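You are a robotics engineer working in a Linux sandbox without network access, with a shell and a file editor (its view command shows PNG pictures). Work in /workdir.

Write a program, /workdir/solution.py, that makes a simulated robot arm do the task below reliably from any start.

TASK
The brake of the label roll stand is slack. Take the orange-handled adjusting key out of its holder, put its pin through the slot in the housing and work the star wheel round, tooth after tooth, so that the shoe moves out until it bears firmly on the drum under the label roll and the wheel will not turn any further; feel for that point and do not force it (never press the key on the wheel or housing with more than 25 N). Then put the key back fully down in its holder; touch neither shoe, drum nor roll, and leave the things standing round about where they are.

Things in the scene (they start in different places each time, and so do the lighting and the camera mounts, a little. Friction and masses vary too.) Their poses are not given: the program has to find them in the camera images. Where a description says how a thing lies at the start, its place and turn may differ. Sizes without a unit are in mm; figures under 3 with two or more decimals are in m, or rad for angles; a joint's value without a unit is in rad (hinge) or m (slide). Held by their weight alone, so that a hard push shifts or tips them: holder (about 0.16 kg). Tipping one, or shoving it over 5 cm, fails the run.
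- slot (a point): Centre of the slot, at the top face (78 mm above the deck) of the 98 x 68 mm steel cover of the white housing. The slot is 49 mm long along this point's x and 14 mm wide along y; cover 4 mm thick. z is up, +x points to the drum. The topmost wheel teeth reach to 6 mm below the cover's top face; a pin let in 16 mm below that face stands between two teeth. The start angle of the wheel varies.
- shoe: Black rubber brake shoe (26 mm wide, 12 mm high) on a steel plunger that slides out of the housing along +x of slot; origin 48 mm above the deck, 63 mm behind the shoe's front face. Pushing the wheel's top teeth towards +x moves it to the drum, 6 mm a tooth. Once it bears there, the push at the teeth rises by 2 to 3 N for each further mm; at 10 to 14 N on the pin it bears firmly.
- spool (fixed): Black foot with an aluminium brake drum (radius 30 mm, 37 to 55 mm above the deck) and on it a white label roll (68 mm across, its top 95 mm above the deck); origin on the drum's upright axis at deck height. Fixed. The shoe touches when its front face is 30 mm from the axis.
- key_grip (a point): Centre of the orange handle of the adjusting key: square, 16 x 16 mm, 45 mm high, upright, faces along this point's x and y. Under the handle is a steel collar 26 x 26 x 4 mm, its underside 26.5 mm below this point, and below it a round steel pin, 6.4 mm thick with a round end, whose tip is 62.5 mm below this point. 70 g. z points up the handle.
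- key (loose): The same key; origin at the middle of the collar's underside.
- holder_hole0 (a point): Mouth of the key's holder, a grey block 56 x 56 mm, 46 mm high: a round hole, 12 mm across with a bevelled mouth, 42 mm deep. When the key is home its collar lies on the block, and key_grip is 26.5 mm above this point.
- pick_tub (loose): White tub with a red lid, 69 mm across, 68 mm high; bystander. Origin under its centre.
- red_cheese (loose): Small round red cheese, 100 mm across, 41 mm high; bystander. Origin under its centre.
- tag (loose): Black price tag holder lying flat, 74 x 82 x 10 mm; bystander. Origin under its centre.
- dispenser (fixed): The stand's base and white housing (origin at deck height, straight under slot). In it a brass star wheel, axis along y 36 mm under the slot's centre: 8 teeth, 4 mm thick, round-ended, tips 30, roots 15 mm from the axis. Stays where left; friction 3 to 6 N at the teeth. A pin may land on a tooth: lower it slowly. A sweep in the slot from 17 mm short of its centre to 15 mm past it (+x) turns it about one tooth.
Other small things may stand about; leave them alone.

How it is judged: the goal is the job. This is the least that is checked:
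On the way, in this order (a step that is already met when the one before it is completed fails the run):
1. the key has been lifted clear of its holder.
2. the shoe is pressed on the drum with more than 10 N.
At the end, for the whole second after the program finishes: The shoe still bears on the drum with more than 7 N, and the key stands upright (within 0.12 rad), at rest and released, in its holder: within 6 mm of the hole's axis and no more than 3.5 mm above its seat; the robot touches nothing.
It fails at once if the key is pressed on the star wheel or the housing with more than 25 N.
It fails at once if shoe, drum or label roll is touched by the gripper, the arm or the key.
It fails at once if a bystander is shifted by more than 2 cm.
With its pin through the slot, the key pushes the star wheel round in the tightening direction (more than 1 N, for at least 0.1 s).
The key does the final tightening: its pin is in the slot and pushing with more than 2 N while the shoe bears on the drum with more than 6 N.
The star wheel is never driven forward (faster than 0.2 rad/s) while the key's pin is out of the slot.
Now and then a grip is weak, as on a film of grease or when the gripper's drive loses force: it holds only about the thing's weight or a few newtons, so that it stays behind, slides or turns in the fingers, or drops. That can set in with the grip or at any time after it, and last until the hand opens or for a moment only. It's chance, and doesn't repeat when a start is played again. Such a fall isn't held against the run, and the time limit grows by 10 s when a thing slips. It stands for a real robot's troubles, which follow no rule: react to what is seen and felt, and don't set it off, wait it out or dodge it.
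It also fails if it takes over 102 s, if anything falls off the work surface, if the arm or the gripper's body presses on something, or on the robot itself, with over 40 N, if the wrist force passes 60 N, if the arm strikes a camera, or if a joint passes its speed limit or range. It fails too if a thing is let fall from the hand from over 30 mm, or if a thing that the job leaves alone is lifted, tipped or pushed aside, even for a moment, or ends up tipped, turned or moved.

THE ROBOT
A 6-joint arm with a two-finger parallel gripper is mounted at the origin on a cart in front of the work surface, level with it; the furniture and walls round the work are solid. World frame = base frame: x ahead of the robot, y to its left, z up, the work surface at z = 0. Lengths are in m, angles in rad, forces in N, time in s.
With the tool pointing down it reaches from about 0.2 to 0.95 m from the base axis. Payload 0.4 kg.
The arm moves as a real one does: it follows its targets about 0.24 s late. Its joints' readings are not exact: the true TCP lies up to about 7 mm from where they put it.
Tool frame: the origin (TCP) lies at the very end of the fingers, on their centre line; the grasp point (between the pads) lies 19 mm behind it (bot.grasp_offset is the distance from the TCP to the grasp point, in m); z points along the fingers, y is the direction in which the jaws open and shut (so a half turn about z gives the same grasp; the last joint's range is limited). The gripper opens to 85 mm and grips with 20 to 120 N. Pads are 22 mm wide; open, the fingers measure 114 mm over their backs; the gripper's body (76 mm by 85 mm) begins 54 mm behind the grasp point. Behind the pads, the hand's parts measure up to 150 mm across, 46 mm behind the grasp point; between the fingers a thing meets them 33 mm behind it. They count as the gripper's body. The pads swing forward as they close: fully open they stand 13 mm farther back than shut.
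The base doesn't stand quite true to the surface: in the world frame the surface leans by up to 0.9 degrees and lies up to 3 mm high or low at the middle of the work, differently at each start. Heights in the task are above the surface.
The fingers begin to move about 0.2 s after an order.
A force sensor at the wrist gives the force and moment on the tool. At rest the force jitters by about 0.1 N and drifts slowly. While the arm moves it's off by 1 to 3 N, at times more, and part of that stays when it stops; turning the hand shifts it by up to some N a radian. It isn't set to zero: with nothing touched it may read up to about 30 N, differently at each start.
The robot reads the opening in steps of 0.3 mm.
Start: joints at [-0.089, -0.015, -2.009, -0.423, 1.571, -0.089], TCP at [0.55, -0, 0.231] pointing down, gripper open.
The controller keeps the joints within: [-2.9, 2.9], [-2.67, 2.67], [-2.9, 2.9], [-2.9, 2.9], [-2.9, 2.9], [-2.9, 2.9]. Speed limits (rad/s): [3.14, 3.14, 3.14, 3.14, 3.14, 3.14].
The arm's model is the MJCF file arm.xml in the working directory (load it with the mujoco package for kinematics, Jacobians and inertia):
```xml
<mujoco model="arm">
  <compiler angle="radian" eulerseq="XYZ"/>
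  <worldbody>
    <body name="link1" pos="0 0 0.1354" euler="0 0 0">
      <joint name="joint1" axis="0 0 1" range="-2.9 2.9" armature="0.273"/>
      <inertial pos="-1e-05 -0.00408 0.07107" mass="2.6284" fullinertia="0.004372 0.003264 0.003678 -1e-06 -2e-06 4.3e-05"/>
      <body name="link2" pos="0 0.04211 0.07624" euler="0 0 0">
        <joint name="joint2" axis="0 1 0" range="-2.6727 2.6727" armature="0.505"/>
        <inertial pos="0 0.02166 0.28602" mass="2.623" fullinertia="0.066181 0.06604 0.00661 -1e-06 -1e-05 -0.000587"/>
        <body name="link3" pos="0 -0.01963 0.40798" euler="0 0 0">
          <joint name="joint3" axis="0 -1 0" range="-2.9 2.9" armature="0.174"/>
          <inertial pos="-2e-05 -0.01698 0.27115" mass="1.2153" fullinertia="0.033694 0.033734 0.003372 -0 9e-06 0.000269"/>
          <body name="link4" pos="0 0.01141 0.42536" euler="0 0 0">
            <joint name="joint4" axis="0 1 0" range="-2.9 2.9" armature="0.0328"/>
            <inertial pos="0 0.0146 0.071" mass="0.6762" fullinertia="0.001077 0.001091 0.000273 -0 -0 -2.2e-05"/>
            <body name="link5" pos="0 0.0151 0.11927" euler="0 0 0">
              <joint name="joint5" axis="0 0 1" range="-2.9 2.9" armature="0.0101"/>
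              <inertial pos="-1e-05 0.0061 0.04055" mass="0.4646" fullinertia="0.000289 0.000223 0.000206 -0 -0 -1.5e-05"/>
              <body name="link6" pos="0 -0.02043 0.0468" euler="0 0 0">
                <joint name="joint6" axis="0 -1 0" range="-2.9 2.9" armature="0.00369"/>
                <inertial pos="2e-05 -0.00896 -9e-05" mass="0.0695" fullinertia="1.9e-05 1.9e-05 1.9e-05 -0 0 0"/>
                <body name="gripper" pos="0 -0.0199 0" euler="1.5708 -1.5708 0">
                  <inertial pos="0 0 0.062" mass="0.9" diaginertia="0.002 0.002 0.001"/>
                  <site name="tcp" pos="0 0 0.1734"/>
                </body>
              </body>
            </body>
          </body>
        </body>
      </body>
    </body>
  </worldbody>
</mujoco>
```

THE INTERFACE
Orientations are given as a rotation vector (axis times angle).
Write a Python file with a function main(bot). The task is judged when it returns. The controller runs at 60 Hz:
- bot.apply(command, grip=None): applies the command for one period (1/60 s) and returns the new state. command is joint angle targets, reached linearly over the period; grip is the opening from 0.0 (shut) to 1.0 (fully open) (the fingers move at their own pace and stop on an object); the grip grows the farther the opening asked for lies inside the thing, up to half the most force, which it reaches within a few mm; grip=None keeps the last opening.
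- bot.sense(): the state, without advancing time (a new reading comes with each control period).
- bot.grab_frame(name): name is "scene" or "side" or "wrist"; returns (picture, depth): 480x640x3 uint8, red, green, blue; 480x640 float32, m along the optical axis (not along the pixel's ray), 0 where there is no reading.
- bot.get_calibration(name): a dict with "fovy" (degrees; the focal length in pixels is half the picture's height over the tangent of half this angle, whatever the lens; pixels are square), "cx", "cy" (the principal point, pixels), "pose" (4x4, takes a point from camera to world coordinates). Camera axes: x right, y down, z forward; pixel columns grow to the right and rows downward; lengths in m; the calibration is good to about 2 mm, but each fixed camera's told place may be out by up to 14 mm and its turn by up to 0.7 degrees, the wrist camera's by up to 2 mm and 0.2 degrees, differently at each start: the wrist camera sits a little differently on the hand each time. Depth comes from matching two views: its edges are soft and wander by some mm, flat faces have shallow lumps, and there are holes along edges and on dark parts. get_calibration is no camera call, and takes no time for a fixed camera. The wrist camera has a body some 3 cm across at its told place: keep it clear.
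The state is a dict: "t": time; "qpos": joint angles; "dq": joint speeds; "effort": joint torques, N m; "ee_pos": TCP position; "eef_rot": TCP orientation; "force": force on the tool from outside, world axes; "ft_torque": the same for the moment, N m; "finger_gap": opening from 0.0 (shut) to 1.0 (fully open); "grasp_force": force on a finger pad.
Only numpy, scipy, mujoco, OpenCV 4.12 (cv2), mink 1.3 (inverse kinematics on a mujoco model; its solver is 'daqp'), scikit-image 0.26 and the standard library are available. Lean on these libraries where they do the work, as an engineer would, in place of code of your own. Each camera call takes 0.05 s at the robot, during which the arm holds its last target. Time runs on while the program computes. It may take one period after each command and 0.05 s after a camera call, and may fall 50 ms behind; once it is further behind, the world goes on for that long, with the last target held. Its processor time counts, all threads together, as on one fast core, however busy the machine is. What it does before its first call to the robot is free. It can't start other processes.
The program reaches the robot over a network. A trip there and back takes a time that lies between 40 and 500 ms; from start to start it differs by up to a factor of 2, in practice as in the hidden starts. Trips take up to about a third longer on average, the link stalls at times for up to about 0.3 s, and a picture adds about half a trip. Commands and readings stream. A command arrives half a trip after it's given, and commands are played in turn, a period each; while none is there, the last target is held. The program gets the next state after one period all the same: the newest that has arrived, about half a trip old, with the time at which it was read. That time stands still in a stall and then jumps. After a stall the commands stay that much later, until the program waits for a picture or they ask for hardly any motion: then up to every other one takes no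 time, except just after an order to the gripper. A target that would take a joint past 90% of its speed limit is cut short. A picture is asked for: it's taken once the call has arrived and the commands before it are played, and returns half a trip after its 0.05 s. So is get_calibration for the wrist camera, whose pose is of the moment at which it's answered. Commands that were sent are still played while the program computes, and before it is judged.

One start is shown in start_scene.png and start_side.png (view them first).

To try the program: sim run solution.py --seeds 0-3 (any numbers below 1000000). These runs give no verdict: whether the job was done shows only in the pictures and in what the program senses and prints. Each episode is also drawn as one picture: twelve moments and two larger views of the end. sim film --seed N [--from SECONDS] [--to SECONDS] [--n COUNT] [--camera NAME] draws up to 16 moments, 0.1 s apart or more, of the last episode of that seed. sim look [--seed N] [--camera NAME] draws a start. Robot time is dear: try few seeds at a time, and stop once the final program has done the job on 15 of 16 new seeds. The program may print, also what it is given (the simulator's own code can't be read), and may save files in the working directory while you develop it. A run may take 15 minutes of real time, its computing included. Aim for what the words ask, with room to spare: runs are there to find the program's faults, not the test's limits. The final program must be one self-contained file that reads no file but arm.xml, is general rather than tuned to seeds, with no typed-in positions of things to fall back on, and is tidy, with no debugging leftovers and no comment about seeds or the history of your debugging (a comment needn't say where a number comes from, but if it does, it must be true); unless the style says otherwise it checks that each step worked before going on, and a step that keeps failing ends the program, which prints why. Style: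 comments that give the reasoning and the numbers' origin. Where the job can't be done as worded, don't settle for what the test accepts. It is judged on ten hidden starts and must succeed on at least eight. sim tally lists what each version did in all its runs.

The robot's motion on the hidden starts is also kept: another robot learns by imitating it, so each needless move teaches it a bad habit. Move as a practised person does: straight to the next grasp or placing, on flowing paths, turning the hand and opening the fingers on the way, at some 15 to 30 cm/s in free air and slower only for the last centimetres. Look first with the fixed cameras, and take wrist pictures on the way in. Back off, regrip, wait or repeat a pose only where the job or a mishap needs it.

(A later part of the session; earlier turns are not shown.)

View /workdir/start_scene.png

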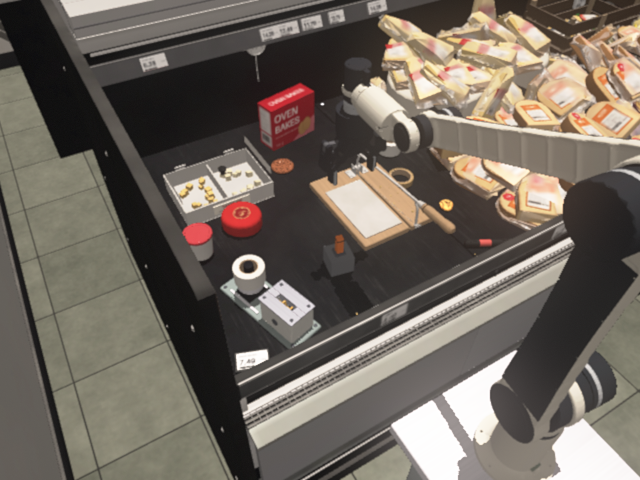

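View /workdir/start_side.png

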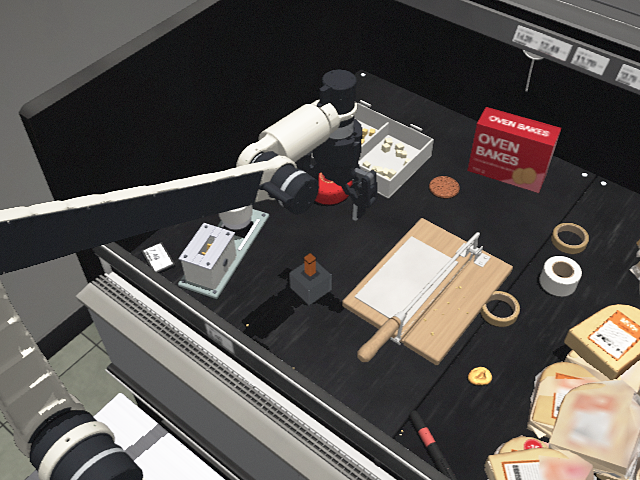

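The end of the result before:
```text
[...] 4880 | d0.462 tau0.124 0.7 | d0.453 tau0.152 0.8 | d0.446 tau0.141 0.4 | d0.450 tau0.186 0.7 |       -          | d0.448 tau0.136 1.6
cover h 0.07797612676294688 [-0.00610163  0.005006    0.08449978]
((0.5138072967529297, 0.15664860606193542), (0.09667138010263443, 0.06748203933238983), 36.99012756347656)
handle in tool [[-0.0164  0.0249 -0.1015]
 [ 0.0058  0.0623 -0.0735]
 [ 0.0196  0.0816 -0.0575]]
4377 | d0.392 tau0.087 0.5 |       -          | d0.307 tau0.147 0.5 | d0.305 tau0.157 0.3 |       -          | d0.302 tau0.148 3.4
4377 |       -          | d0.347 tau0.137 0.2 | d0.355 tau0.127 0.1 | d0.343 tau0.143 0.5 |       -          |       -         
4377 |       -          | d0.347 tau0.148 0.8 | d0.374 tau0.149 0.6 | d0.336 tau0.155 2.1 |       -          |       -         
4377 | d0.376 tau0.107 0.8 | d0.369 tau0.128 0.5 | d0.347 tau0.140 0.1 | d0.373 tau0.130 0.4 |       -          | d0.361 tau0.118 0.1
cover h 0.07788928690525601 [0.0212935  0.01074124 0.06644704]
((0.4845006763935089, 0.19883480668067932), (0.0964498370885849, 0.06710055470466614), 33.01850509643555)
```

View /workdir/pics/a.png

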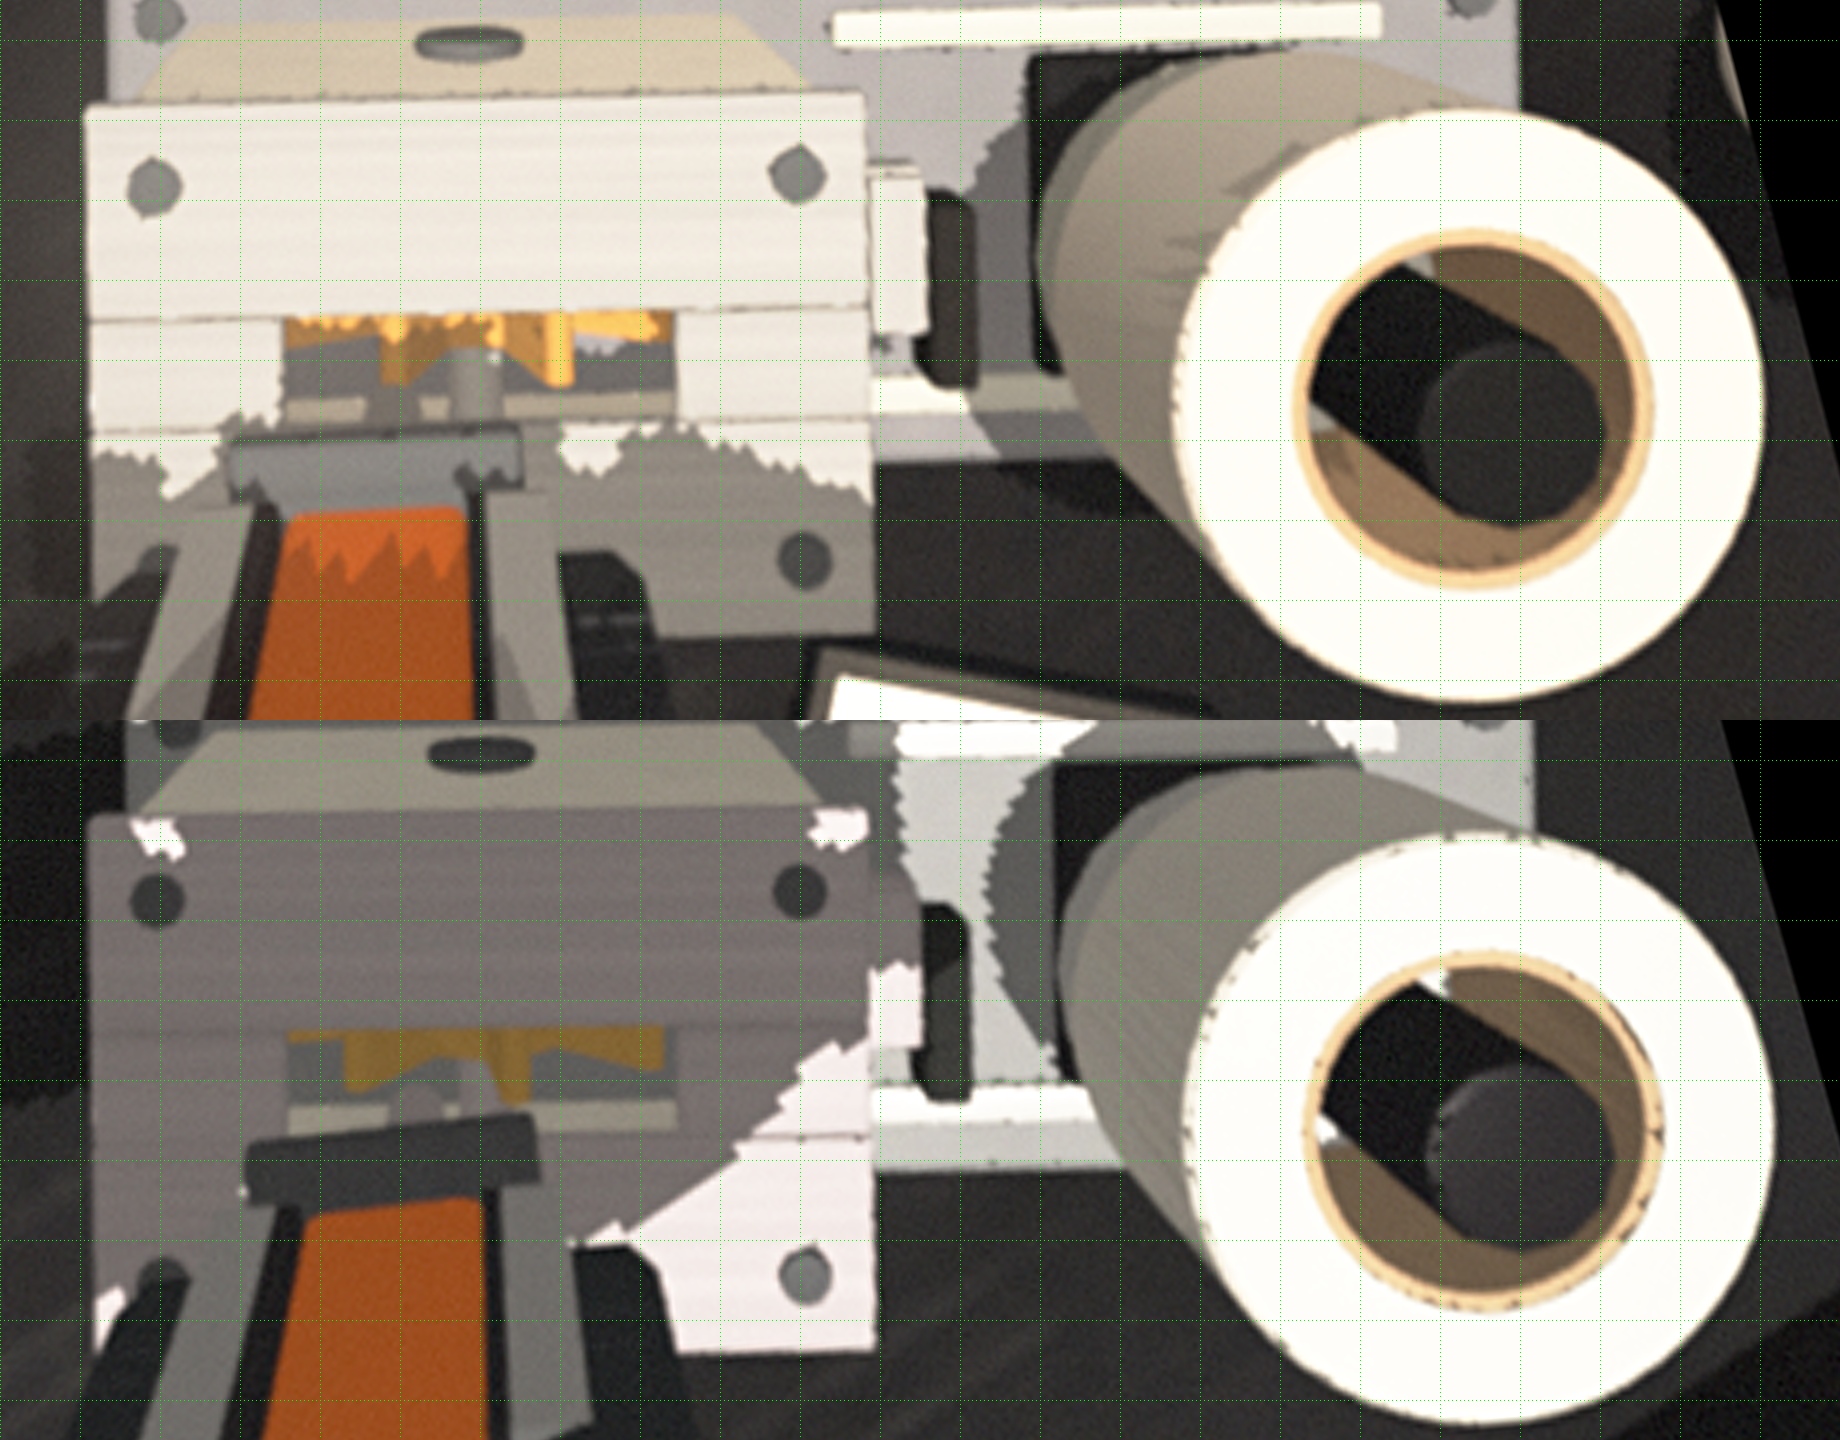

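```bash
cd /workdir; cat > dev/part1.py <<'E'
"""Tighten the brake of the label roll stand with its adjusting key.

1. Find key and housing with the fixed cameras, then measure each from close by
   with the wrist camera. Key and slot are measured by the same camera on the same
   hand, so the errors of the joint readings and of the camera mount largely cancel.
2. Hold the key with the jaws closing along the slot: the push on the pin then
   bears squarely on the pads and does not depend on their friction.
3. Lower the pin between two teeth, sweep, arch back, until the push shows that the
   shoe bears firmly. Readings are up to a second behind the commands, so near
   contact a command never leads the last *measured* position by more than the
   force limit can afford.
4. Put the key back and check that it is home.

A key that slips is stood in its holder and gripped afresh; one that drops is
looked for and picked up. Lengths are in m. "Given" marks figures from the task.
"""
from collections import deque
from itertools import product

import cv2
import mink
import mujoco
import numpy as np
from scipy import ndimage, optimize
from scipy.interpolate import BSpline
from scipy.spatial import cKDTree
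from scipy.spatial.transform import Rotation

cv2.setNumThreads(1)
MM = 1e-3
DT = 1 / 60
UP = np.array([0.0, 0.0, 1.0])

# The key, in its own frame (origin under the collar, z up the handle). All given.
HANDLE_HALF = np.array([8, 8, 22.5]) * MM
HANDLE_MID = 26.5 * MM
COLLAR_TOP = 4 * MM
PIN_LENGTH = 36 * MM
PIN_RADIUS = 3.2 * MM
# Holder and stand. All given, but for the last line, measured in wrist pictures.
HOLDER_SIZE, HOLDER_HEIGHT = np.array([56, 56]) * MM, 46 * MM
COVER_SIZE, COVER_HEIGHT = np.array([98, 68]) * MM, 78 * MM
SLOT_SIZE = np.array([49, 14]) * MM
ROLL_HEIGHT = 95 * MM
AXLE_DEPTH, TOOTH_PITCH = 36 * MM, np.pi / 4
TIP_RADIUS, ROOT_RADIUS, TOOTH_HALF = 30 * MM, 15 * MM, 2 * MM
PIN_DEPTH = 16 * MM
SCREW_AT, SCREW_RADIUS, WHEEL_WIDTH, ROLL_AT = (40.3 * MM, 24 * MM), 3.4 * MM, 10 * MM, 115 * MM


class Failure(Exception):
    """A step that cannot be made to work: ends the program."""


class Slip(Exception):
    """The key is no longer held as it was gripped."""


# ---------------------------------------------------------------- geometry

def make_pose(rotation, position):
    pose = np.eye(4)
    pose[:3, :3], pose[:3, 3] = rotation, position
    return pose


def place(pose, points):
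    """Points of the pose's frame, in the frame that the pose is given in."""
    return np.asarray(points) @ pose[:3, :3].T + pose[:3, 3]


def local(pose, points):
    """The inverse of place()."""
    return (np.asarray(points) - pose[:3, 3]) @ pose[:3, :3]


def shifted(pose, offset):
    return make_pose(pose[:3, :3], pose[:3, 3] + offset)


def turn(axis, angle):
    return make_pose(Rotation.from_euler(axis, angle).as_matrix(), np.zeros(3))


def rotation_between(a, b):
    """Rotation vector, in the outer frame, that takes pose a to pose b."""
    return Rotation.from_matrix(b[:3, :3] @ a[:3, :3].T).as_rotvec()


def angle_between(a, b):
    return np.linalg.norm(rotation_between(a, b))


def heading(pose):
    return np.arctan2(pose[1, 0], pose[0, 0])


def lean(axis):
    return np.arccos(np.clip(axis[2], -1, 1))


class Level:
    """A nearly level plane z = a x + b y + c, fitted to the points that lie on it."""

    def __init__(self, points, bands):
        self.abc = np.array([0, 0, np.median(points[:, 2])])
        for band in bands:      # ever narrower, which sheds the things that stand on it
            near = points[abs(self.height(points)) < band]
            rows = np.c_[near[:, :2], np.ones(len(near))]
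            self.abc = np.linalg.lstsq(rows, near[:, 2], rcond=None)[0]

    def height(self, points):
        return points[..., 2] - points[..., :2] @ self.abc[:2] - self.abc[2]

    def frame(self, xy, height, yaw):
        """A frame `height` above the plane with its z axis square to it."""
        tilt = Rotation.align_vectors([np.r_[-self.abc[:2], 1]], [UP])[0]
        rotation = (tilt * Rotation.from_euler("z", yaw)).as_matrix()
        return make_pose(rotation, np.r_[xy[:2], self.abc @ np.r_[xy[:2], 1] + height])


# ---------------------------------------------------------------- seeing

class View:
    """One colour and depth picture together with the camera's pose."""

    def __init__(self, frame, calibration, pose):
        self.rgb, self.depth = frame
        self.hsv = cv2.cvtColor(self.rgb, cv2.COLOR_RGB2HSV)
        self.pose, self.eye = pose, pose[:3, 3]
        self.focal = self.depth.shape[0] / 2 / np.tan(np.radians(calibration["fovy"]) / 2)
        self.centre = np.array([calibration["cx"], calibration["cy"]])
        self.grid = np.zeros(self.depth.shape, bool)        # enough pixels for large things
        self.grid[::4, ::4] = True
        # The deck is the dark surface near z = 0 (a fixed camera's errors shift it by 2 cm).
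        dark = self.points(self.grid & (self.hsv[..., 2] < 90))
        dark = dark[(abs(dark[:, 2]) < 35 * MM) & (np.hypot(dark[:, 0], dark[:, 1]) < 0.95)]
        if len(dark) < 100:
            raise Failure("the deck is not in view")
        self.deck = Level(dark, np.array([12, 7, 4, 2.5]) * MM)

    def rays(self, pixels):
        xy = (np.asarray(pixels, float) - self.centre) / self.focal
        return np.concatenate([xy, np.ones_like(xy[..., :1])], -1) @ self.pose[:3, :3].T

    def points(self, mask):
        v, u = np.nonzero(mask & (self.depth > 0))
        return self.eye + self.rays(np.c_[u, v]) * self.depth[v, u, None]

    def project(self, points):
        p = local(self.pose, points)
        return p[..., :2] / p[..., 2:] * self.focal + self.centre

    def at_height(self, pixels, height):
        """Where pixels' rays pass a known height: for small things surer than their depth."""
        rays = self.rays(pixels)
        normal = np.r_[-self.deck.abc[:2], 1]
        return self.eye + rays * ((height - self.deck.height(self.eye)) / (rays @ normal))[..., None]

    def behind(self, points):
        """The pixels at which points would show, and what the depth picture has there."""
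        pixels = self.project(points)
        depth = ndimage.map_coordinates(self.depth, [pixels[..., 1], pixels[..., 0]], order=0)
        seen = self.eye + self.rays(pixels) * depth[..., None]
        seen[depth == 0] = np.nan
        return pixels, seen

    def orange(self):
        """The handle shows hue 10 to 12 and saturation near 190; wood is paler, brass yellower."""
        return cv2.inRange(self.hsv, (6, 150, 45), (14, 255, 255)) > 0

    def orange_blobs(self, mask=True):
        """Orange patches of about the handle's size, as (mask, centre in space)."""
        orange = self.orange() & mask
        # Closing bridges the dark line round the handle's top.
        closed = cv2.morphologyEx(orange.astype(np.uint8), cv2.MORPH_CLOSE, np.ones((7, 7)))
        count, labels, stats, _ = cv2.connectedComponentsWithStats(closed)
        for i in np.flatnonzero(stats[1:count, cv2.CC_STAT_AREA] >= 25) + 1:
            blob = (labels == i) & orange
            points = self.points(blob)
            if len(points) < 10:
                continue
            centre = np.median(points, axis=0)
            area = blob.sum() * (local(self.pose, centre)[2] / self.focal) ** 2
            if 120 * MM**2 < area < 1400 * MM**2:       # 256 end on, about 1050 at most
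                yield blob, centre


def spot_key(view):
    """Rough place of the key in its holder, from a fixed camera; None if not seen.

    Cheese labels are as orange, but only the key stands on a grey block on the bare deck.
    """
    around = np.exp(1j * np.linspace(0, 2 * np.pi, 24, endpoint=False))[:, None].view(float)
    best, best_score = None, 0.3
    for blob, centre in view.orange_blobs():
        if abs(view.deck.height(centre) - HOLDER_HEIGHT - HANDLE_MID) > 25 * MM:
            continue
        middle = view.at_height(np.argwhere(blob).mean(0)[::-1], HOLDER_HEIGHT + HANDLE_MID)
        mouth = view.deck.frame(middle, HOLDER_HEIGHT, 0)
        pixels, seen = view.behind(place(mouth, np.c_[21 * MM * around, np.zeros(24)]))
        saturation = ndimage.map_coordinates(view.hsv[..., 1], pixels.T[::-1], order=0)
        on_block = (saturation < 60) & (abs(view.deck.height(seen) - HOLDER_HEIGHT) < 16 * MM)
        _, seen = view.behind(place(mouth, np.c_[65 * MM * around, np.zeros(24)]))
        score = on_block.mean() * (view.deck.height(seen) < 30 * MM).mean()
        if score > best_score:
            best, best_score = middle, score
    return best


def spot_cover(view):
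    """Rough frame of the slot from a fixed camera: a pale rectangle of the cover's size
    at the cover's height. None if not seen."""
    pale = (view.hsv[..., 1] < 70) & (view.hsv[..., 2] > 70) & (view.depth > 0)
    heights = np.zeros(pale.shape)
    heights[pale] = view.deck.height(view.points(pale))
    level = (abs(heights - COVER_HEIGHT) < 9 * MM).astype(np.uint8)     # depth lumps: some mm
    level = cv2.morphologyEx(level, cv2.MORPH_OPEN, np.ones((3, 3)))
    best, best_misfit = None, 28 * MM
    for contour in cv2.findContours(level, cv2.RETR_EXTERNAL, cv2.CHAIN_APPROX_SIMPLE)[0]:
        if cv2.contourArea(contour) < 200:
            continue
        outline = view.at_height(contour[:, 0], COVER_HEIGHT)[:, :2].astype(np.float32)
        centre, size, degrees = cv2.minAreaRect(outline)
        misfit = abs(np.sort(size)[::-1] - COVER_SIZE).sum()
        if misfit > best_misfit:
            continue
        # A cover is alone at its height; a cheese of the same size lies in a heap.
        slot = view.deck.frame(centre, COVER_HEIGHT, np.radians(degrees - 90 * (size[0] < size[1])))
        _, seen = view.behind(place(slot, [(x * MM, y * MM, 0) for x in range(-40, 41, 10) for y in (-60, 60)]))
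        if (view.deck.height(seen) < 45 * MM).mean() > 0.5:
            best, best_misfit = slot, misfit
    return best


def facing_roll(slot, views):
    """The slot's frame with +x towards that end beyond which the label roll stands."""
    tall = []
    for view in views:
        points = view.points(view.grid & (view.hsv[..., 1] < 70) & (view.hsv[..., 2] > 110))
        tall.append(points[abs(view.deck.height(points) - ROLL_HEIGHT + 10 * MM) < 20 * MM])
    points = local(slot, np.vstack(tall))
    ahead, behind = ((np.hypot(points[:, 0] - x, points[:, 1]) < 45 * MM).sum() for x in (ROLL_AT, -ROLL_AT))
    if max(ahead, behind) < 8:
        raise Failure("no label roll is seen beside the housing")
    return slot if ahead > behind else slot @ turn("z", np.pi)


def fit_handle(view, blob, guesses, trust):
    """The key's pose from its handle's outline and depth: (pose, misfit in m).

    The outline of a convex body is compared by its extent in 24 directions. `trust`
    holds, for each of the key's axes, the turn away from the guess (rad) that costs as
    much as a misfit of 1 mm at one point.
    """
    rounding = 1.5 * MM         # of the handle's edges, judged from the pictures
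    core = HANDLE_HALF - rounding
    corners = np.array(list(product((-1, 1), repeat=3))) * core
    directions = np.exp(1j * np.linspace(0, 2 * np.pi, 24, endpoint=False))[:, None].view(float)
    extent = (cv2.convexHull(cv2.findNonZero(blob.astype(np.uint8)))[:, 0] @ directions.T).max(0)
    points = view.points(cv2.erode(blob.astype(np.uint8), np.ones((7, 7))) > 0)     # edges are soft
    if len(points) < 20:
        return None, np.inf
    points = points[::max(1, len(points) // 150)]
    seen = points.mean(0)
    pixel = local(view.pose, seen)[2] / view.focal
    middle = seen + 8 * MM * (seen - view.eye) / np.linalg.norm(seen - view.eye)

    def handle(x, guess):
        return make_pose(guess[:3, :3] @ Rotation.from_rotvec(x[3:]).as_matrix(), middle + x[:3] * 0.03)

    def residuals(x, guess):
        pose = handle(x, guess)
        beyond = abs(local(pose, points)) - core
        surface = np.linalg.norm(np.maximum(beyond, 0), axis=1) + np.minimum(beyond.max(1), 0) - rounding
        outline = ((view.project(place(pose, corners)) @ directions.T).max(0) - extent) * pixel + rounding
        # Neighbouring depth errors go together, so the many points count for less each.
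        return np.r_[outline / MM, 0.4 * surface / MM, x[3:] / trust]

    fit, guess = min(((optimize.least_squares(residuals, np.zeros(6), args=(g,), loss="soft_l1",
                                              f_scale=0.4, max_nfev=15, ftol=1e-3), g) for g in guesses),
                     key=lambda pair: pair[0].cost)
    pose = handle(fit.x, guess)
    return shifted(pose, -HANDLE_MID * pose[:3, 2]), np.sqrt(np.mean(fit.fun[:24] ** 2)) * MM


def see_standing_key(view, near):
    """Pose of the key standing upright within 4 cm of a point; None if it is not there."""
    for blob, centre in view.orange_blobs():
        if np.linalg.norm((centre - near)[:2]) < 40 * MM:
            guesses = [view.deck.frame(near, 0, yaw) for yaw in np.radians([-30, 0, 30])]
            key, misfit = fit_handle(view, blob, guesses, np.array([0.01, 0.01, 10]))
            if misfit < 0.9 * MM:
                return key
    return None


def see_loose_key(view, blob):
    """Pose of a key that may lie or lean any way; None if the blob is not the key."""
    points = view.points(blob)
    axis = np.linalg.svd(points - points.mean(0), full_matrices=False)[2][0]
    guesses = [make_pose(Rotation.align_vectors([a, UP + 0.01], [UP, (1, 0, 0)], [np.inf, 1])[0].as_matrix(),
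                         np.zeros(3)) @ turn("z", roll) for a in (axis, UP) for roll in (0, np.pi / 4)]
    key, misfit = fit_handle(view, blob, guesses, np.full(3, 10))
    if misfit > 1.2 * MM:
        return None
    other = key @ make_pose(turn("x", np.pi)[:3, :3], 2 * HANDLE_MID * UP)
    if abs(key[2, 2]) > 0.5:        # it cannot stand on its head
        return key if key[2, 2] > 0 else other
    # The handle is alike at both ends; the collar and the pin show which end is which.
    steel = [(x * MM, y * MM, 2 * MM) for x in (-11, 0, 11) for y in (-11, 0, 11)]
    steel += [(0, 0, -z * MM) for z in range(6, 34, 3)]

    def seen_through(pose):
        expected = place(pose, steel)
        return np.nanmean(np.clip((expected - view.behind(expected)[1])[:, 2], -4 * MM, 8 * MM))

    return min((key, other), key=seen_through)


def rectangle(size):
    """Points along a rectangle's sides, each with its normal: rows (x, y, nx, ny)."""
    a, b = size / 2
    return [(x, s * b, 0, 1) for s in (-1, 1) for x in np.arange(-a + MM, a, 2 * MM)] + \
           [(s * a, y, 1, 0) for s in (-1, 1) for y in np.arange(-b + MM, b, MM)]


def circle(x, y, radius):
    return [(x + radius * np.cos(a), y + radius * np.sin(a), np.cos(a), np.sin(a))
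            for a in np.linspace(0, 2 * np.pi, 20, endpoint=False)]


COVER_EDGES = np.array(rectangle(COVER_SIZE) + rectangle(SLOT_SIZE) + [
    row for sx, sy in product((-1, 1), repeat=2) for row in circle(sx * SCREW_AT[0], sy * SCREW_AT[1], SCREW_RADIUS)])
HOLDER_EDGES = np.array(rectangle(HOLDER_SIZE))


def see_face(view, guess, size, edges, swing):
    """Frame of a level rectangular face within 25 mm and `swing` rad of a guess, or None.

    Depth finds the face whatever the shadows; its edges in the colour picture, which
    are sharp where those of the depth wander, then settle the last millimetre.
    """
    points = local(guess, view.points(view.grid))
    points = points[np.all(abs(points) < np.r_[size / 2, 10 * MM], axis=1)]
    if len(points) < 40:
        return None
    guess = shifted(guess, np.median(points[:, 2]) * guess[:3, 2])

    reach = int(np.linalg.norm(size) / 2 / MM) + 8
    span = np.arange(-reach - 25, reach + 26) * MM
    x, y = np.meshgrid(span, span)
    z = local(guess, view.behind(place(guess, np.dstack([x, y, 0 * x])))[1])[..., 2]
    evidence = np.float32(abs(z) < 3 * MM) - np.float32(z < -3 * MM)    # 0 where the hand hides it
    x, y = x[25:-25, 25:-25], y[25:-25, 25:-25]
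    matches = []
    for yaw in np.arange(-swing, swing + 0.01, 0.04):
        outside = np.maximum(abs(x * np.cos(yaw) + y * np.sin(yaw)) - size[0] / 2,
                             abs(y * np.cos(yaw) - x * np.sin(yaw)) - size[1] / 2)
        template = np.float32(-np.sign(outside) * (abs(outside) < 7 * MM))
        _, score, _, at = cv2.minMaxLoc(cv2.matchTemplate(evidence, template, cv2.TM_CCORR))
        matches.append((score / abs(template).sum(), at[0] - 25, at[1] - 25, yaw))
    score, *start = max(matches)
    if score < 0.35:
        return None

    # In the logarithm an edge is as strong in the shade as in the light.
    shade = cv2.GaussianBlur(np.log(view.rgb.astype(np.float32) + 20), (0, 0), 0.8)
    on_edge, across = np.c_[edges[:, :2], 0 * edges[:, 0]], np.c_[edges[:, 2:], 0 * edges[:, 0]]

    def frame(p):       # mm, mm, and mm at 40 mm from the centre
        return guess @ make_pose(turn("z", p[2] / 40)[:3, :3], (p[0] * MM, p[1] * MM, 0))

    def contrast(p, width):
        pixels = view.project(place(frame(p), [on_edge + width * across, on_edge - width * across]))
        sides = cv2.remap(shade, pixels.astype(np.float32), None, cv2.INTER_LINEAR)
        return -np.tanh(abs(sides[0] - sides[1]).mean(-1) / 0.25).mean()

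    p = np.array(start) * (1, 1, 40)
    for width in (1.2 * MM, 0.5 * MM):
        p = optimize.minimize(contrast, p, args=(width,), method="Nelder-Mead", options={
            "initial_simplex": p + np.vstack([np.zeros(3), 0.7 * np.eye(3)]), "xatol": 0.05, "fatol": 1}).x
    return frame(p)


def see_wheel(view, slot):
    """Angle of a tooth from the upright (towards +x), modulo the pitch; None if unclear.

    The brass seen through the slot is compared with the wheel's outline at each angle.
    """
    x, y = np.meshgrid(np.arange(-23, 23.1, 0.7) * MM, np.arange(-6, 6.1, 0.7) * MM)
    mouth = np.c_[x.ravel(), y.ravel(), np.zeros(x.size)]
    pixels, seen = view.behind(place(slot, mouth))
    unhidden = ~(local(slot, seen)[:, 2] > 5 * MM)
    yellow = cv2.inRange(view.hsv, (14, 90, 35), (35, 255, 255))
    brass = ndimage.map_coordinates(yellow, pixels.T[::-1], order=0)[unhidden] > 0
    # Follow each ray through the slab that the wheel turns in.
    mouth = mouth[unhidden]
    rays = mouth - local(slot, view.eye)
    along = (np.linspace(-0.5, 0.5, 9)[:, None] * WHEEL_WIDTH - mouth[:, 1]) / rays[:, 1]
    px, pz = mouth[:, 0] + along * rays[:, 0], along * rays[:, 2] + AXLE_DEPTH
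    radius, bearing = np.float32(np.hypot(px, pz)), np.float32(np.arctan2(px, pz))
    half_angle = np.where(radius < ROOT_RADIUS, np.pi, (radius < TIP_RADIUS) * TOOTH_HALF / radius)
    angles = np.linspace(0, TOOTH_PITCH, 30, endpoint=False)
    overlap = []
    for angle in angles:
        off_tooth = abs((bearing - np.float32(angle - TOOTH_PITCH / 2)) % TOOTH_PITCH - TOOTH_PITCH / 2)
        outline = (off_tooth < half_angle).any(0)
        overlap.append((outline & brass).sum() / max(1, (outline | brass).sum()))
    see_wheel.dbg = overlap
    return angles[np.argmax(overlap)] if max(overlap) > max(0.4, min(overlap) + 0.08) else None
E
cat > dev/t1.py <<'E'
import sys,glob,pickle,time; sys.path.insert(0,'dev')
import part1; from part1 import *
np.set_printoptions(precision=4,suppress=True,linewidth=150)
def T(s): return make_pose(Rotation.from_rotvec(s['eef_rot']).as_matrix(),s['ee_pos'])
def desc(K): return None if K is None else ((K[:3,3]*1e3).round(1),np.degrees(Rotation.from_matrix(K[:3,:3]).as_euler('xyz')).round(1))
for fn in sorted(glob.glob('data/cap*')):
    d=pickle.load(open(fn,'rb')); V=[View(*d[n],d[n][1]['pose']) for n in ['scene','side','wrist']]
    for v in V[:2]:
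        t=time.time(); k=spot_key(v); c=spot_cover(v); print(k,desc(facing_roll(c,V[:2])),round(time.time()-t,3))
    t=time.time();print('   wrist',desc(see_standing_key(V[2],k)),time.time()-t)
for tag in ['4880','4377']:
    d=pickle.load(open('data/run_%s.pkl'%tag,'rb')); cw,s=d['cal']['wrist']; mount=np.linalg.inv(T(s))@cw['pose']
    V={i:View(f,cw,T(s)@mount) for i,(n,f,s,_) in enumerate(d['frames']) if n=='wrist'}; S={i:T(f[2]) for i,f in enumerate(d['frames'])}
    for i in (2,3,4,9):
        t=time.time();K=see_standing_key(V[i],S[3][:3,3]); print(i,desc(K),round(time.time()-t,3))
    for i in (2,3,6,9):
        t=time.time();print(' holder',i,desc(see_face(V[i],V[i].deck.frame(K[:3,3],HOLDER_HEIGHT,0),HOLDER_SIZE,HOLDER_EDGES,.78)),round(time.time()-t,3))
    for i in (5,6,7):
        for b,c in V[i].orange_blobs():
            if np.linalg.norm(c-S[i][:3,3])<.06:
                for tr in (10,.03):
                    t=time.time();K,m=fit_handle(V[i],b,[S[i]@turn('x',np.pi)],np.array([.005,tr,.005])); H=np.linalg.inv(S[i]@turn('x',np.pi))@K; print(' held',i,tr,desc(H),round(m*1e3,2),place(H,[0,0,-.036])*1e3,round(time.time()-t,3))
    t=time.time();g=V[7].deck.frame(S[7][:3,3],COVER_HEIGHT,heading(S[7])+np.pi/2); sl=see_face(V[7],g,COVER_SIZE,COVER_EDGES,.2); print('slot',desc(sl),time.time()-t)
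    for w in (8,9,10,11,12,13):
        part1.WHEEL_WIDTH=w*1e-3;t=time.time(); a=see_wheel(V[7],sl); print(w,a and np.degrees(a),round(max(see_wheel.dbg),2),round(min(see_wheel.dbg),2),round(time.time()-t,3))
    im=cv2.resize(V[7].rgb[...,::-1],None,fx=4,fy=4,interpolation=cv2.INTER_CUBIC)
    for u in V[7].project(place(sl,np.c_[COVER_EDGES[:,:2],0*COVER_EDGES[:,0]])): cv2.circle(im,tuple(((u+.5)*4-.5).round().astype(int)),1,(0,0,255),-1)
    cv2.imwrite('pics/s%s.png'%tag,im[720:1400,800:1750])
cv2.imwrite('pics/a.png',np.hstack([cv2.imread('pics/s%s.png'%t) for t in ['4880','4377']]))
E
OMP_NUM_THREADS=1 python dev/t1.py
```

View /workdir/pics/a.png

```text
[ 0.4608 -0.0336  0.0508] (array([465.3, 215.2,  61.5]), array([ 1.1, -0.5, 14.2])) 0.04
[ 0.4711 -0.0295  0.0725] (array([484.1, 207.9,  81.5]), array([ 0.6, -0.9, 14.3])) 0.027
   wrist (array([459.3, -46.4,  47.5]), array([0.2, 1.3, 6.9])) 0.032898664474487305
[0.4927 0.0619 0.0709] (array([479.7, 210.1,  76.1]), array([-0.6, -0.8, 31.4])) 0.037
[0.491  0.0514 0.0679] (array([485. , 191.5,  72.7]), array([-0.7, -0.6, 29.9])) 0.029
   wrist (array([489.7,  55.1,  46.9]), array([ 0.7, -0.4,  2.9])) 0.032985687255859375
[ 0.4643 -0.1016  0.0637] (array([514. , 168.2,  69.8]), array([ 0.6,  0.3, 41. ])) 0.033
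[ 0.454  -0.111   0.0677] (array([509.7, 149.1,  71.7]), array([ 0.4,  0.8, 34.9])) 0.026
   wrist None 0.031337738037109375
[0.4555 0.0492 0.075 ] (array([436.4, 219.1,  83.7]), array([  0.8,   0.7, -14.8])) 0.033
[0.4544 0.0584 0.0643] (array([438.1, 219.4,  72. ]), array([ 0.6,  0.8, -8.7])) 0.027
   wrist (array([462.7,  51.1,  52.5]), array([ 1.4,  3.1, 15.8])) 0.032647132873535156
2 (array([ 454.5, -103.4,   50. ]), array([  0.5,   1.6, -16. ])) 0.023
3 (array([ 453.8, -104.5,   50.4]), array([ -0.2,   1.4, -13.6])) 0.028
4 (array([ 454. , -105. ,   50.3]), array([ -0.1,   0.7, -14.9])) 0.025
9 (array([ 454.5, -104.5,   51.1]), array([ -0.1,   1.3, -11.6])) 0.03
 holder 2 (array([ 455.4, -104.2,   50.9]), array([ 0. ,  0.4, -6. ])) 0.204
 holder 3 (array([ 454.5, -104.6,   50.7]), array([ 0. ,  0.4, -6. ])) 0.198
 holder 6 (array([ 454.5, -104.7,   50.8]), array([ 0. ,  0.4, -6.1])) 0.198
 holder 9 (array([ 454.6, -104.9,   51.2]), array([ 0. ,  0.4, -6.1])) 0.196
 held 5 10 (array([-3.9,  0.5, -8.4]), array([-0. ,  1.7, -0. ])) 0.26 [ -4.9592   0.4963 -44.405 ] 0.006
 held 5 0.03 (array([-3.7,  0.5, -8.4]), array([-0. ,  1.5,  0. ])) 0.3 [ -4.6384   0.4904 -44.4277] 0.005
 held 6 10 (array([-3.1,  0.5, -8.5]), array([-0. ,  1.2, -0. ])) 0.27 [ -3.8834   0.506  -44.5227] 0.007
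 held 6 0.03 (array([-3. ,  0.5, -8.5]), array([-0. ,  0.9, -0. ])) 0.3 [ -3.5888   0.5052 -44.5386] 0.006
 held 7 10 (array([-3.4,  0.5, -8.6]), array([-0. ,  1.2, -0. ])) 0.29 [ -4.1639   0.5028 -44.6102] 0.008
 held 7 0.03 (array([-3.2,  0.5, -8.6]), array([-0. ,  0.9,  0. ])) 0.32 [ -3.835    0.5006 -44.6281] 0.006
slot (array([512.7, 157.6,  82.1]), array([ 0.4,  0.2, 35.9])) 0.08466506004333496
8 22.5 0.76 0.38 0.005
9 22.5 0.88 0.4 0.004
10 22.5 0.93 0.42 0.004
11 22.5 0.88 0.42 0.004
12 22.5 0.81 0.45 0.004
13 22.5 0.74 0.46 0.004
2 (array([489.7,  56.5,  45.9]), array([ 2. , -0.7,  2.3])) 0.024
3 (array([490.1,  56.4,  46. ]), array([ 1.4, -1. ,  1.9])) 0.023
4 None 0.003
9 (array([489.1,  55.6,  46. ]), array([ 1.6, -1. ,  5. ])) 0.021
 holder 2 (array([490.3,  55.7,  46.3]), array([ 0.2, -1.3, 10.7])) 0.193
 holder 3 (array([490.4,  55.7,  46.3]), array([ 0.2, -1.4, 10.9])) 0.233
 holder 6 (array([488.2,  55.7,  46.2]), array([ 0.2, -1.4, 10.8])) 0.201
 holder 9 (array([488.3,  55.3,  46.5]), array([ 0.2, -1.4, 10.9])) 0.22
 held 6 10 (array([-2.4, -1. , -8.4]), array([-0. ,  1.7, -0. ])) 0.3 [ -3.4272  -0.9935 -44.3643] 0.012
 held 6 0.03 (array([-2.2, -1. , -8.4]), array([-0. ,  1.4, -0. ])) 0.33 [ -3.1237  -1.0043 -44.3801] 0.009
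 held 7 10 (array([-2.4, -0.9, -8.2]), array([-0. ,  1.6, -0. ])) 0.28 [ -3.3745  -0.934  -44.2256] 0.008
 held 7 0.03 (array([-2.2, -0.9, -8.3]), array([-0. ,  1.3, -0. ])) 0.3 [ -3.0732  -0.9421 -44.2495] 0.007
slot (array([484.3, 199.2,  78.8]), array([-0.2, -1.3, 32.2])) 0.11084914207458496
8 9.0 0.72 0.34 0.005
9 9.0 0.81 0.37 0.006
10 9.0 0.92 0.39 0.006
11 9.0 0.92 0.41 0.006
12 9.0 0.84 0.43 0.006
13 10.499999999999998 0.75 0.45 0.005
```

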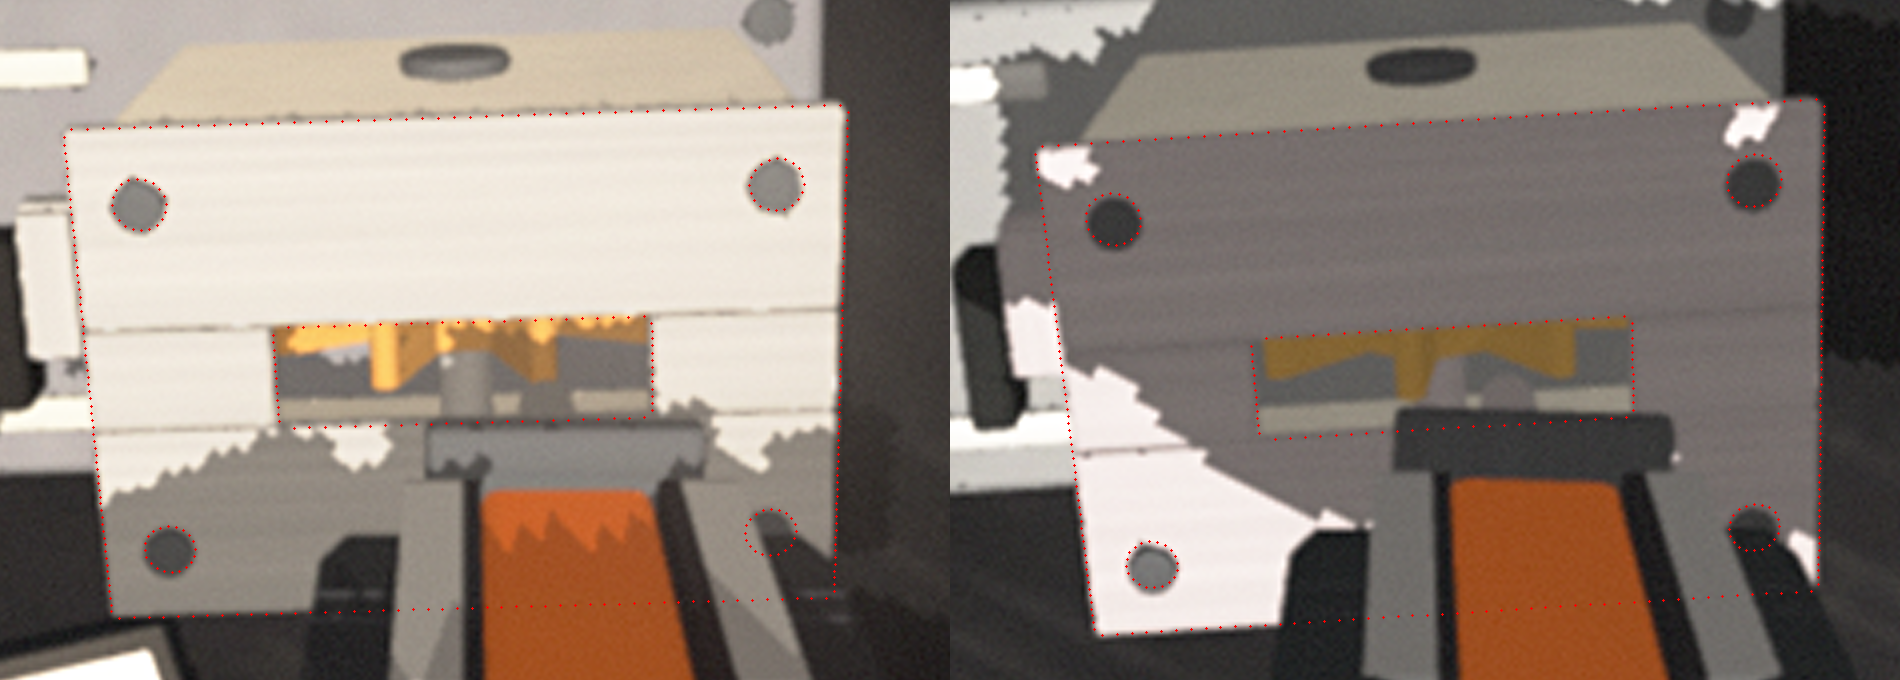

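```bash
cd /workdir; cat > dev/t2.py <<'E'
import sys,glob,pickle,time; sys.path.insert(0,'dev')
import part1; from part1 import *
def T(s): return make_pose(Rotation.from_rotvec(s['eef_rot']).as_matrix(),s['ee_pos'])
rows=[]
for tag in ['4880','4377']:
    d=pickle.load(open('data/run_%s.pkl'%tag,'rb')); cw,s=d['cal']['wrist']; mount=np.linalg.inv(T(s))@cw['pose']
    V={i:View(f,cw,T(s)@mount) for i,(n,f,s,_) in enumerate(d['frames']) if n=='wrist'}; S={i:T(f[2]) for i,f in enumerate(d['frames'])}
    K0=see_standing_key(V[3],S[3][:3,3]); row=[]
    for i in (2,3,4,5,9):
        v=V[i]; im=cv2.resize(v.rgb[...,::-1],None,fx=4,fy=4,interpolation=cv2.INTER_CUBIC)
        o=cv2.resize(v.orange().astype(np.uint8),None,fx=4,fy=4,interpolation=cv2.INTER_NEAREST)
        cv2.drawContours(im,cv2.findContours(o,cv2.RETR_LIST,cv2.CHAIN_APPROX_NONE)[0],-1,(0,255,0),1)
        K=see_standing_key(v,S[3][:3,3]); K=K0 if K is None else K
        for z in (4,49):
            u=v.project(place(K,np.array([[8,8,z],[8,-8,z],[-8,-8,z],[-8,8,z]])*1e-3)); cv2.polylines(im,[((u+.5)*4).astype(np.int32)],True,(255,255,0),1)
        c=(v.project(place(K,[0,0,.03]))*4).astype(int); row.append(im[c[1]-320:c[1]+320,c[0]-190:c[0]+190])
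    rows.append(np.hstack(row))
cv2.imwrite('pics/a.png',np.vstack(rows))
E
OMP_NUM_THREADS=1 python dev/t2.py
```

View /workdir/pics/a.png

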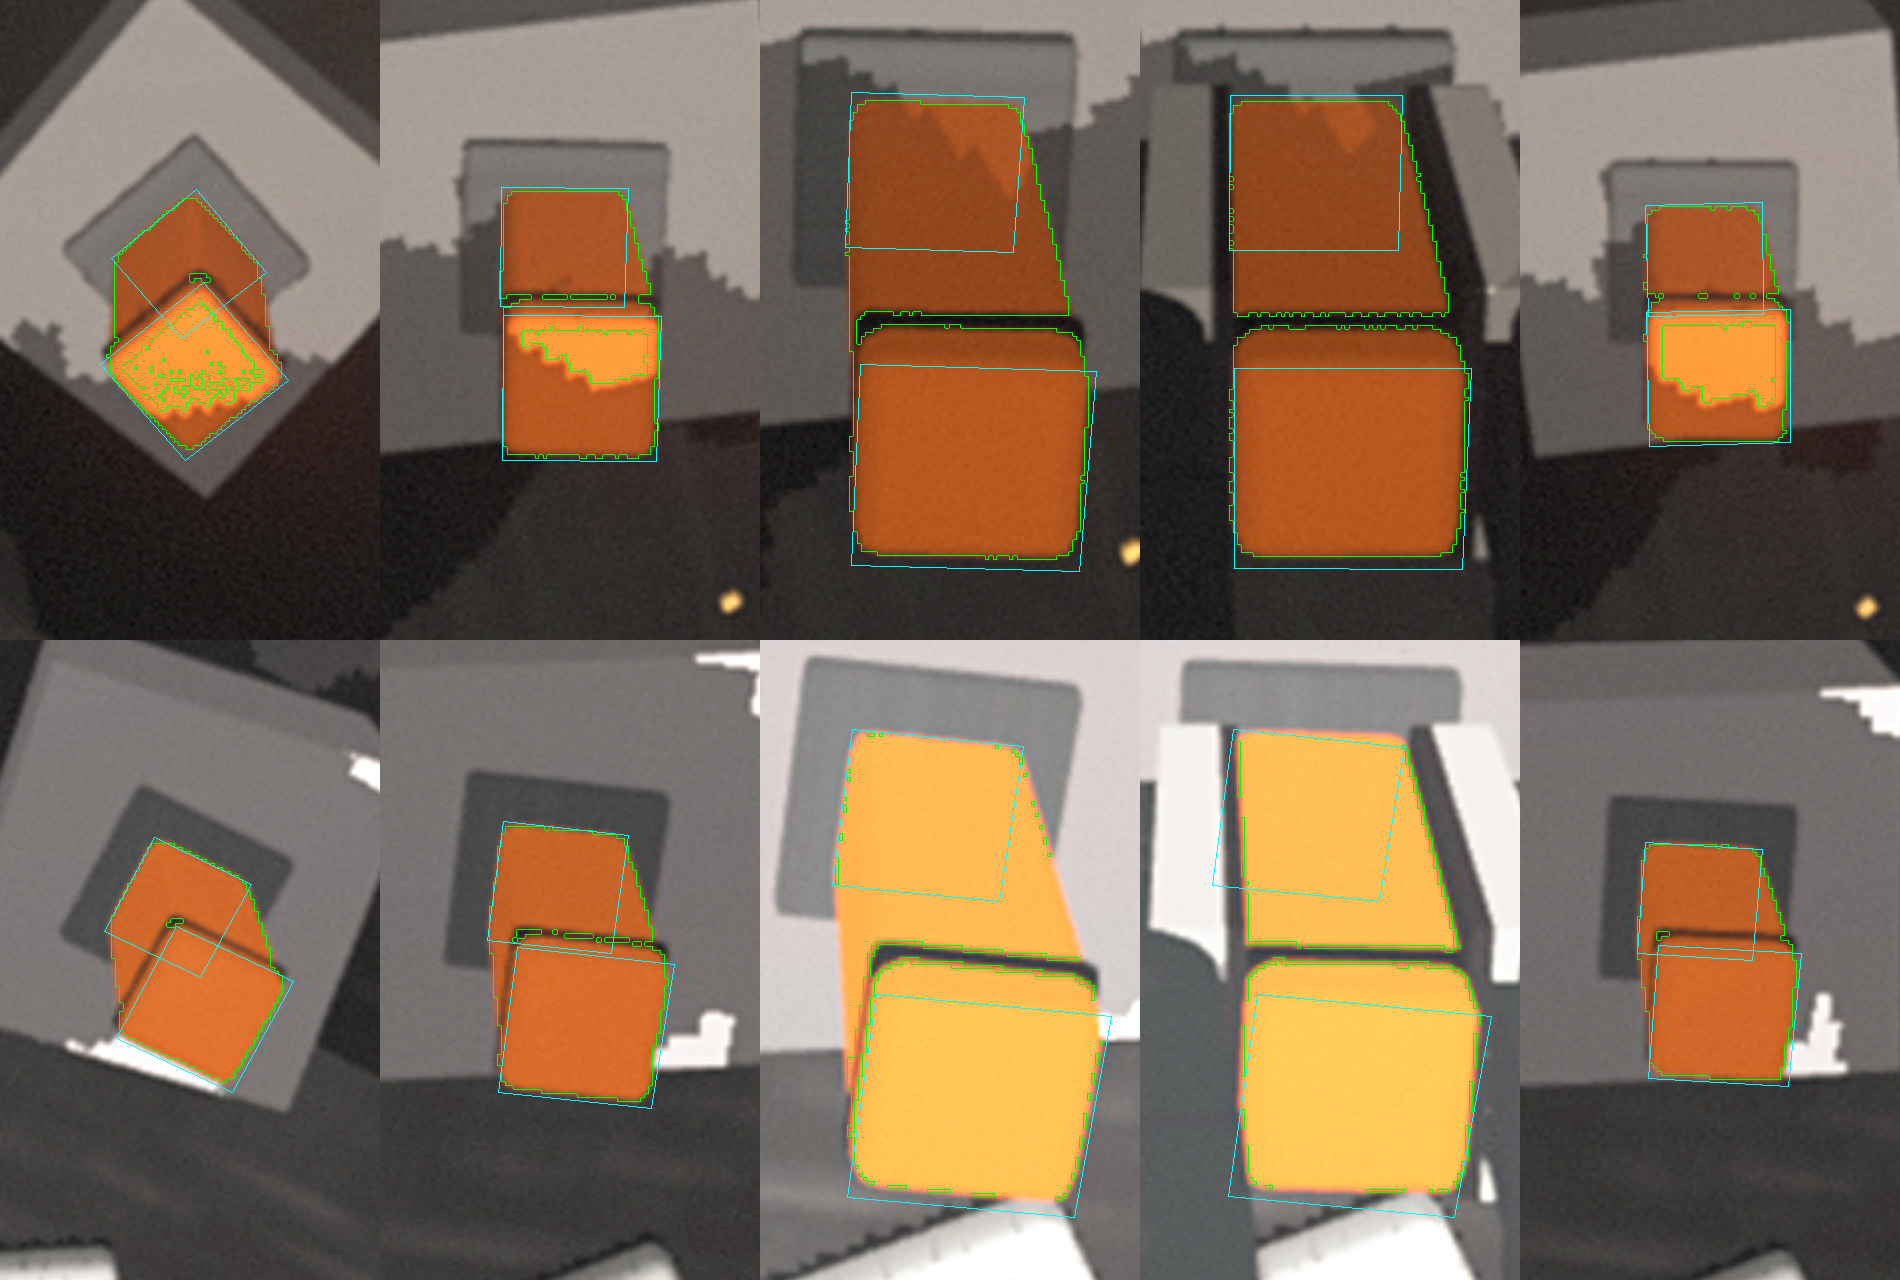

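```bash
cd /workdir; python - <<'E'
s=open('dev/part1.py').read()
s=s.replace('''        """The handle shows hue 10 to 12 and saturation near 190; wood is paler, brass yellower."""
        return cv2.inRange(self.hsv, (6, 150, 45), (14, 255, 255)) > 0
''','''        """The handle shows hue 10 to 12 and saturation near 190; wood is paler, brass yellower.
        Where the exposure clips its red, it turns yellowish too."""
        return (cv2.inRange(self.hsv, (6, 140, 45), (14, 255, 255))
                | cv2.inRange(self.hsv, (6, 130, 246), (25, 255, 255))) > 0
''')
s=s.replace("rounding = 1.5 * MM ","rounding = RND * MM ").replace("class Failure","RND=1.5\nclass Failure")
open('dev/part1.py','w').write(s)
E
cat > dev/t3.py <<'E'
import sys,glob,pickle,time; sys.path.insert(0,'dev')
import part1; from part1 import *
np.set_printoptions(precision=2,suppress=True,linewidth=200)
def T(s): return make_pose(Rotation.from_rotvec(s['eef_rot']).as_matrix(),s['ee_pos'])
C=[]
for tag in ['4880','4377']:
    d=pickle.load(open('data/run_%s.pkl'%tag,'rb')); cw,s=d['cal']['wrist']; mount=np.linalg.inv(T(s))@cw['pose']
    for i in (2,3,4,5,9):
        f=d['frames'][i]; v=View(f[1],cw,T(f[2])@mount); K=see_standing_key(v,T(f[2])[:3,3])
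        b=[b for b,c in v.orange_blobs() if np.linalg.norm(c-K[:3,3])<.06][0]
        C.append((v,b,v.deck.frame(K[:3,3],0,heading(K)),T(f[2])))
for hw in (8,7.8):
  for hz in (22.5,22.2):
    for r in (1,1.5,2,2.5):
        part1.RND=r; part1.HANDLE_HALF=np.array([hw,hw,hz])*1e-3; o=[]
        for v,b,g,t in C:
            K,m=fit_handle(v,b,[g],np.full(3,10)); w=np.degrees(np.cross(g[:3,2],K[:3,2]))@t[:3,:3]; o.append([m*1e3,w[0],w[1],v.deck.height(K[:3,3])*1e3])
        o=np.array(o); print(hw,hz,r,o.mean(0),o[:,2])
E
OMP_NUM_THREADS=1 python dev/t3.py
```

```text
8 22.5 1 [ 0.32 -0.5  -2.37 45.86] [-2.86 -2.67 -2.11 -2.15 -2.53 -3.05 -2.43 -2.01 -1.61 -2.3 ]
8 22.5 1.5 [ 0.25 -0.35 -1.66 45.9 ] [-2.3  -1.9  -1.24 -1.36 -1.95 -2.38 -1.66 -1.21 -0.93 -1.72]
8 22.5 2 [ 0.23 -0.25 -0.99 45.97] [-1.69 -1.24 -0.57 -0.69 -1.39 -1.71 -0.91 -0.47 -0.21 -1.04]
8 22.5 2.5 [ 0.26 -0.16 -0.39 46.07] [-1.05 -0.7  -0.01 -0.15 -0.86 -1.12 -0.28  0.21  0.48 -0.46]
8 22.2 1 [ 0.31 -0.44 -2.14 46.14] [-2.62 -2.48 -1.77 -1.91 -2.4  -2.82 -2.24 -1.71 -1.3  -2.13]
8 22.2 1.5 [ 0.25 -0.29 -1.43 46.18] [-2.09 -1.69 -0.98 -1.1  -1.75 -2.18 -1.44 -0.93 -0.63 -1.53]
8 22.2 2 [ 0.22 -0.19 -0.75 46.25] [-1.47 -1.01 -0.3  -0.43 -1.19 -1.51 -0.68 -0.19  0.08 -0.84]
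8 22.2 2.5 [ 0.25 -0.09 -0.15 46.35] [-0.82 -0.45  0.28  0.13 -0.63 -0.91 -0.04  0.47  0.79 -0.26]
7.8 22.5 1 [ 0.23 -0.29 -1.66 45.91] [-2.26 -1.78 -1.35 -1.44 -1.91 -2.3  -1.55 -1.3  -1.   -1.66]
7.8 22.5 1.5 [ 0.2  -0.19 -0.97 45.97] [-1.61 -1.17 -0.62 -0.73 -1.29 -1.62 -0.81 -0.54 -0.28 -1.  ]
7.8 22.5 2 [ 0.24 -0.09 -0.35 46.05] [-0.94 -0.6  -0.02 -0.16 -0.76 -1.01 -0.18  0.14  0.43 -0.36]
7.8 22.5 2.5 [ 0.35 -0.03  0.17 46.15] [-0.29 -0.19  0.41  0.27 -0.31 -0.43  0.33  0.75  1.04  0.15]
7.8 22.2 1 [ 0.21 -0.23 -1.43 46.2 ] [-2.06 -1.59 -1.07 -1.2  -1.74 -2.07 -1.34 -1.02 -0.73 -1.47]
7.8 22.2 1.5 [ 0.18 -0.13 -0.73 46.26] [-1.4  -0.91 -0.37 -0.49 -1.09 -1.42 -0.59 -0.26  0.01 -0.81]
7.8 22.2 2 [ 0.23 -0.03 -0.1  46.34] [-0.71 -0.37  0.26  0.11 -0.55 -0.79  0.06  0.43  0.73 -0.16]
7.8 22.2 2.5 [ 0.34  0.03  0.43 46.43] [-0.06  0.06  0.71  0.56 -0.08 -0.19  0.62  0.98  1.36  0.37]
```

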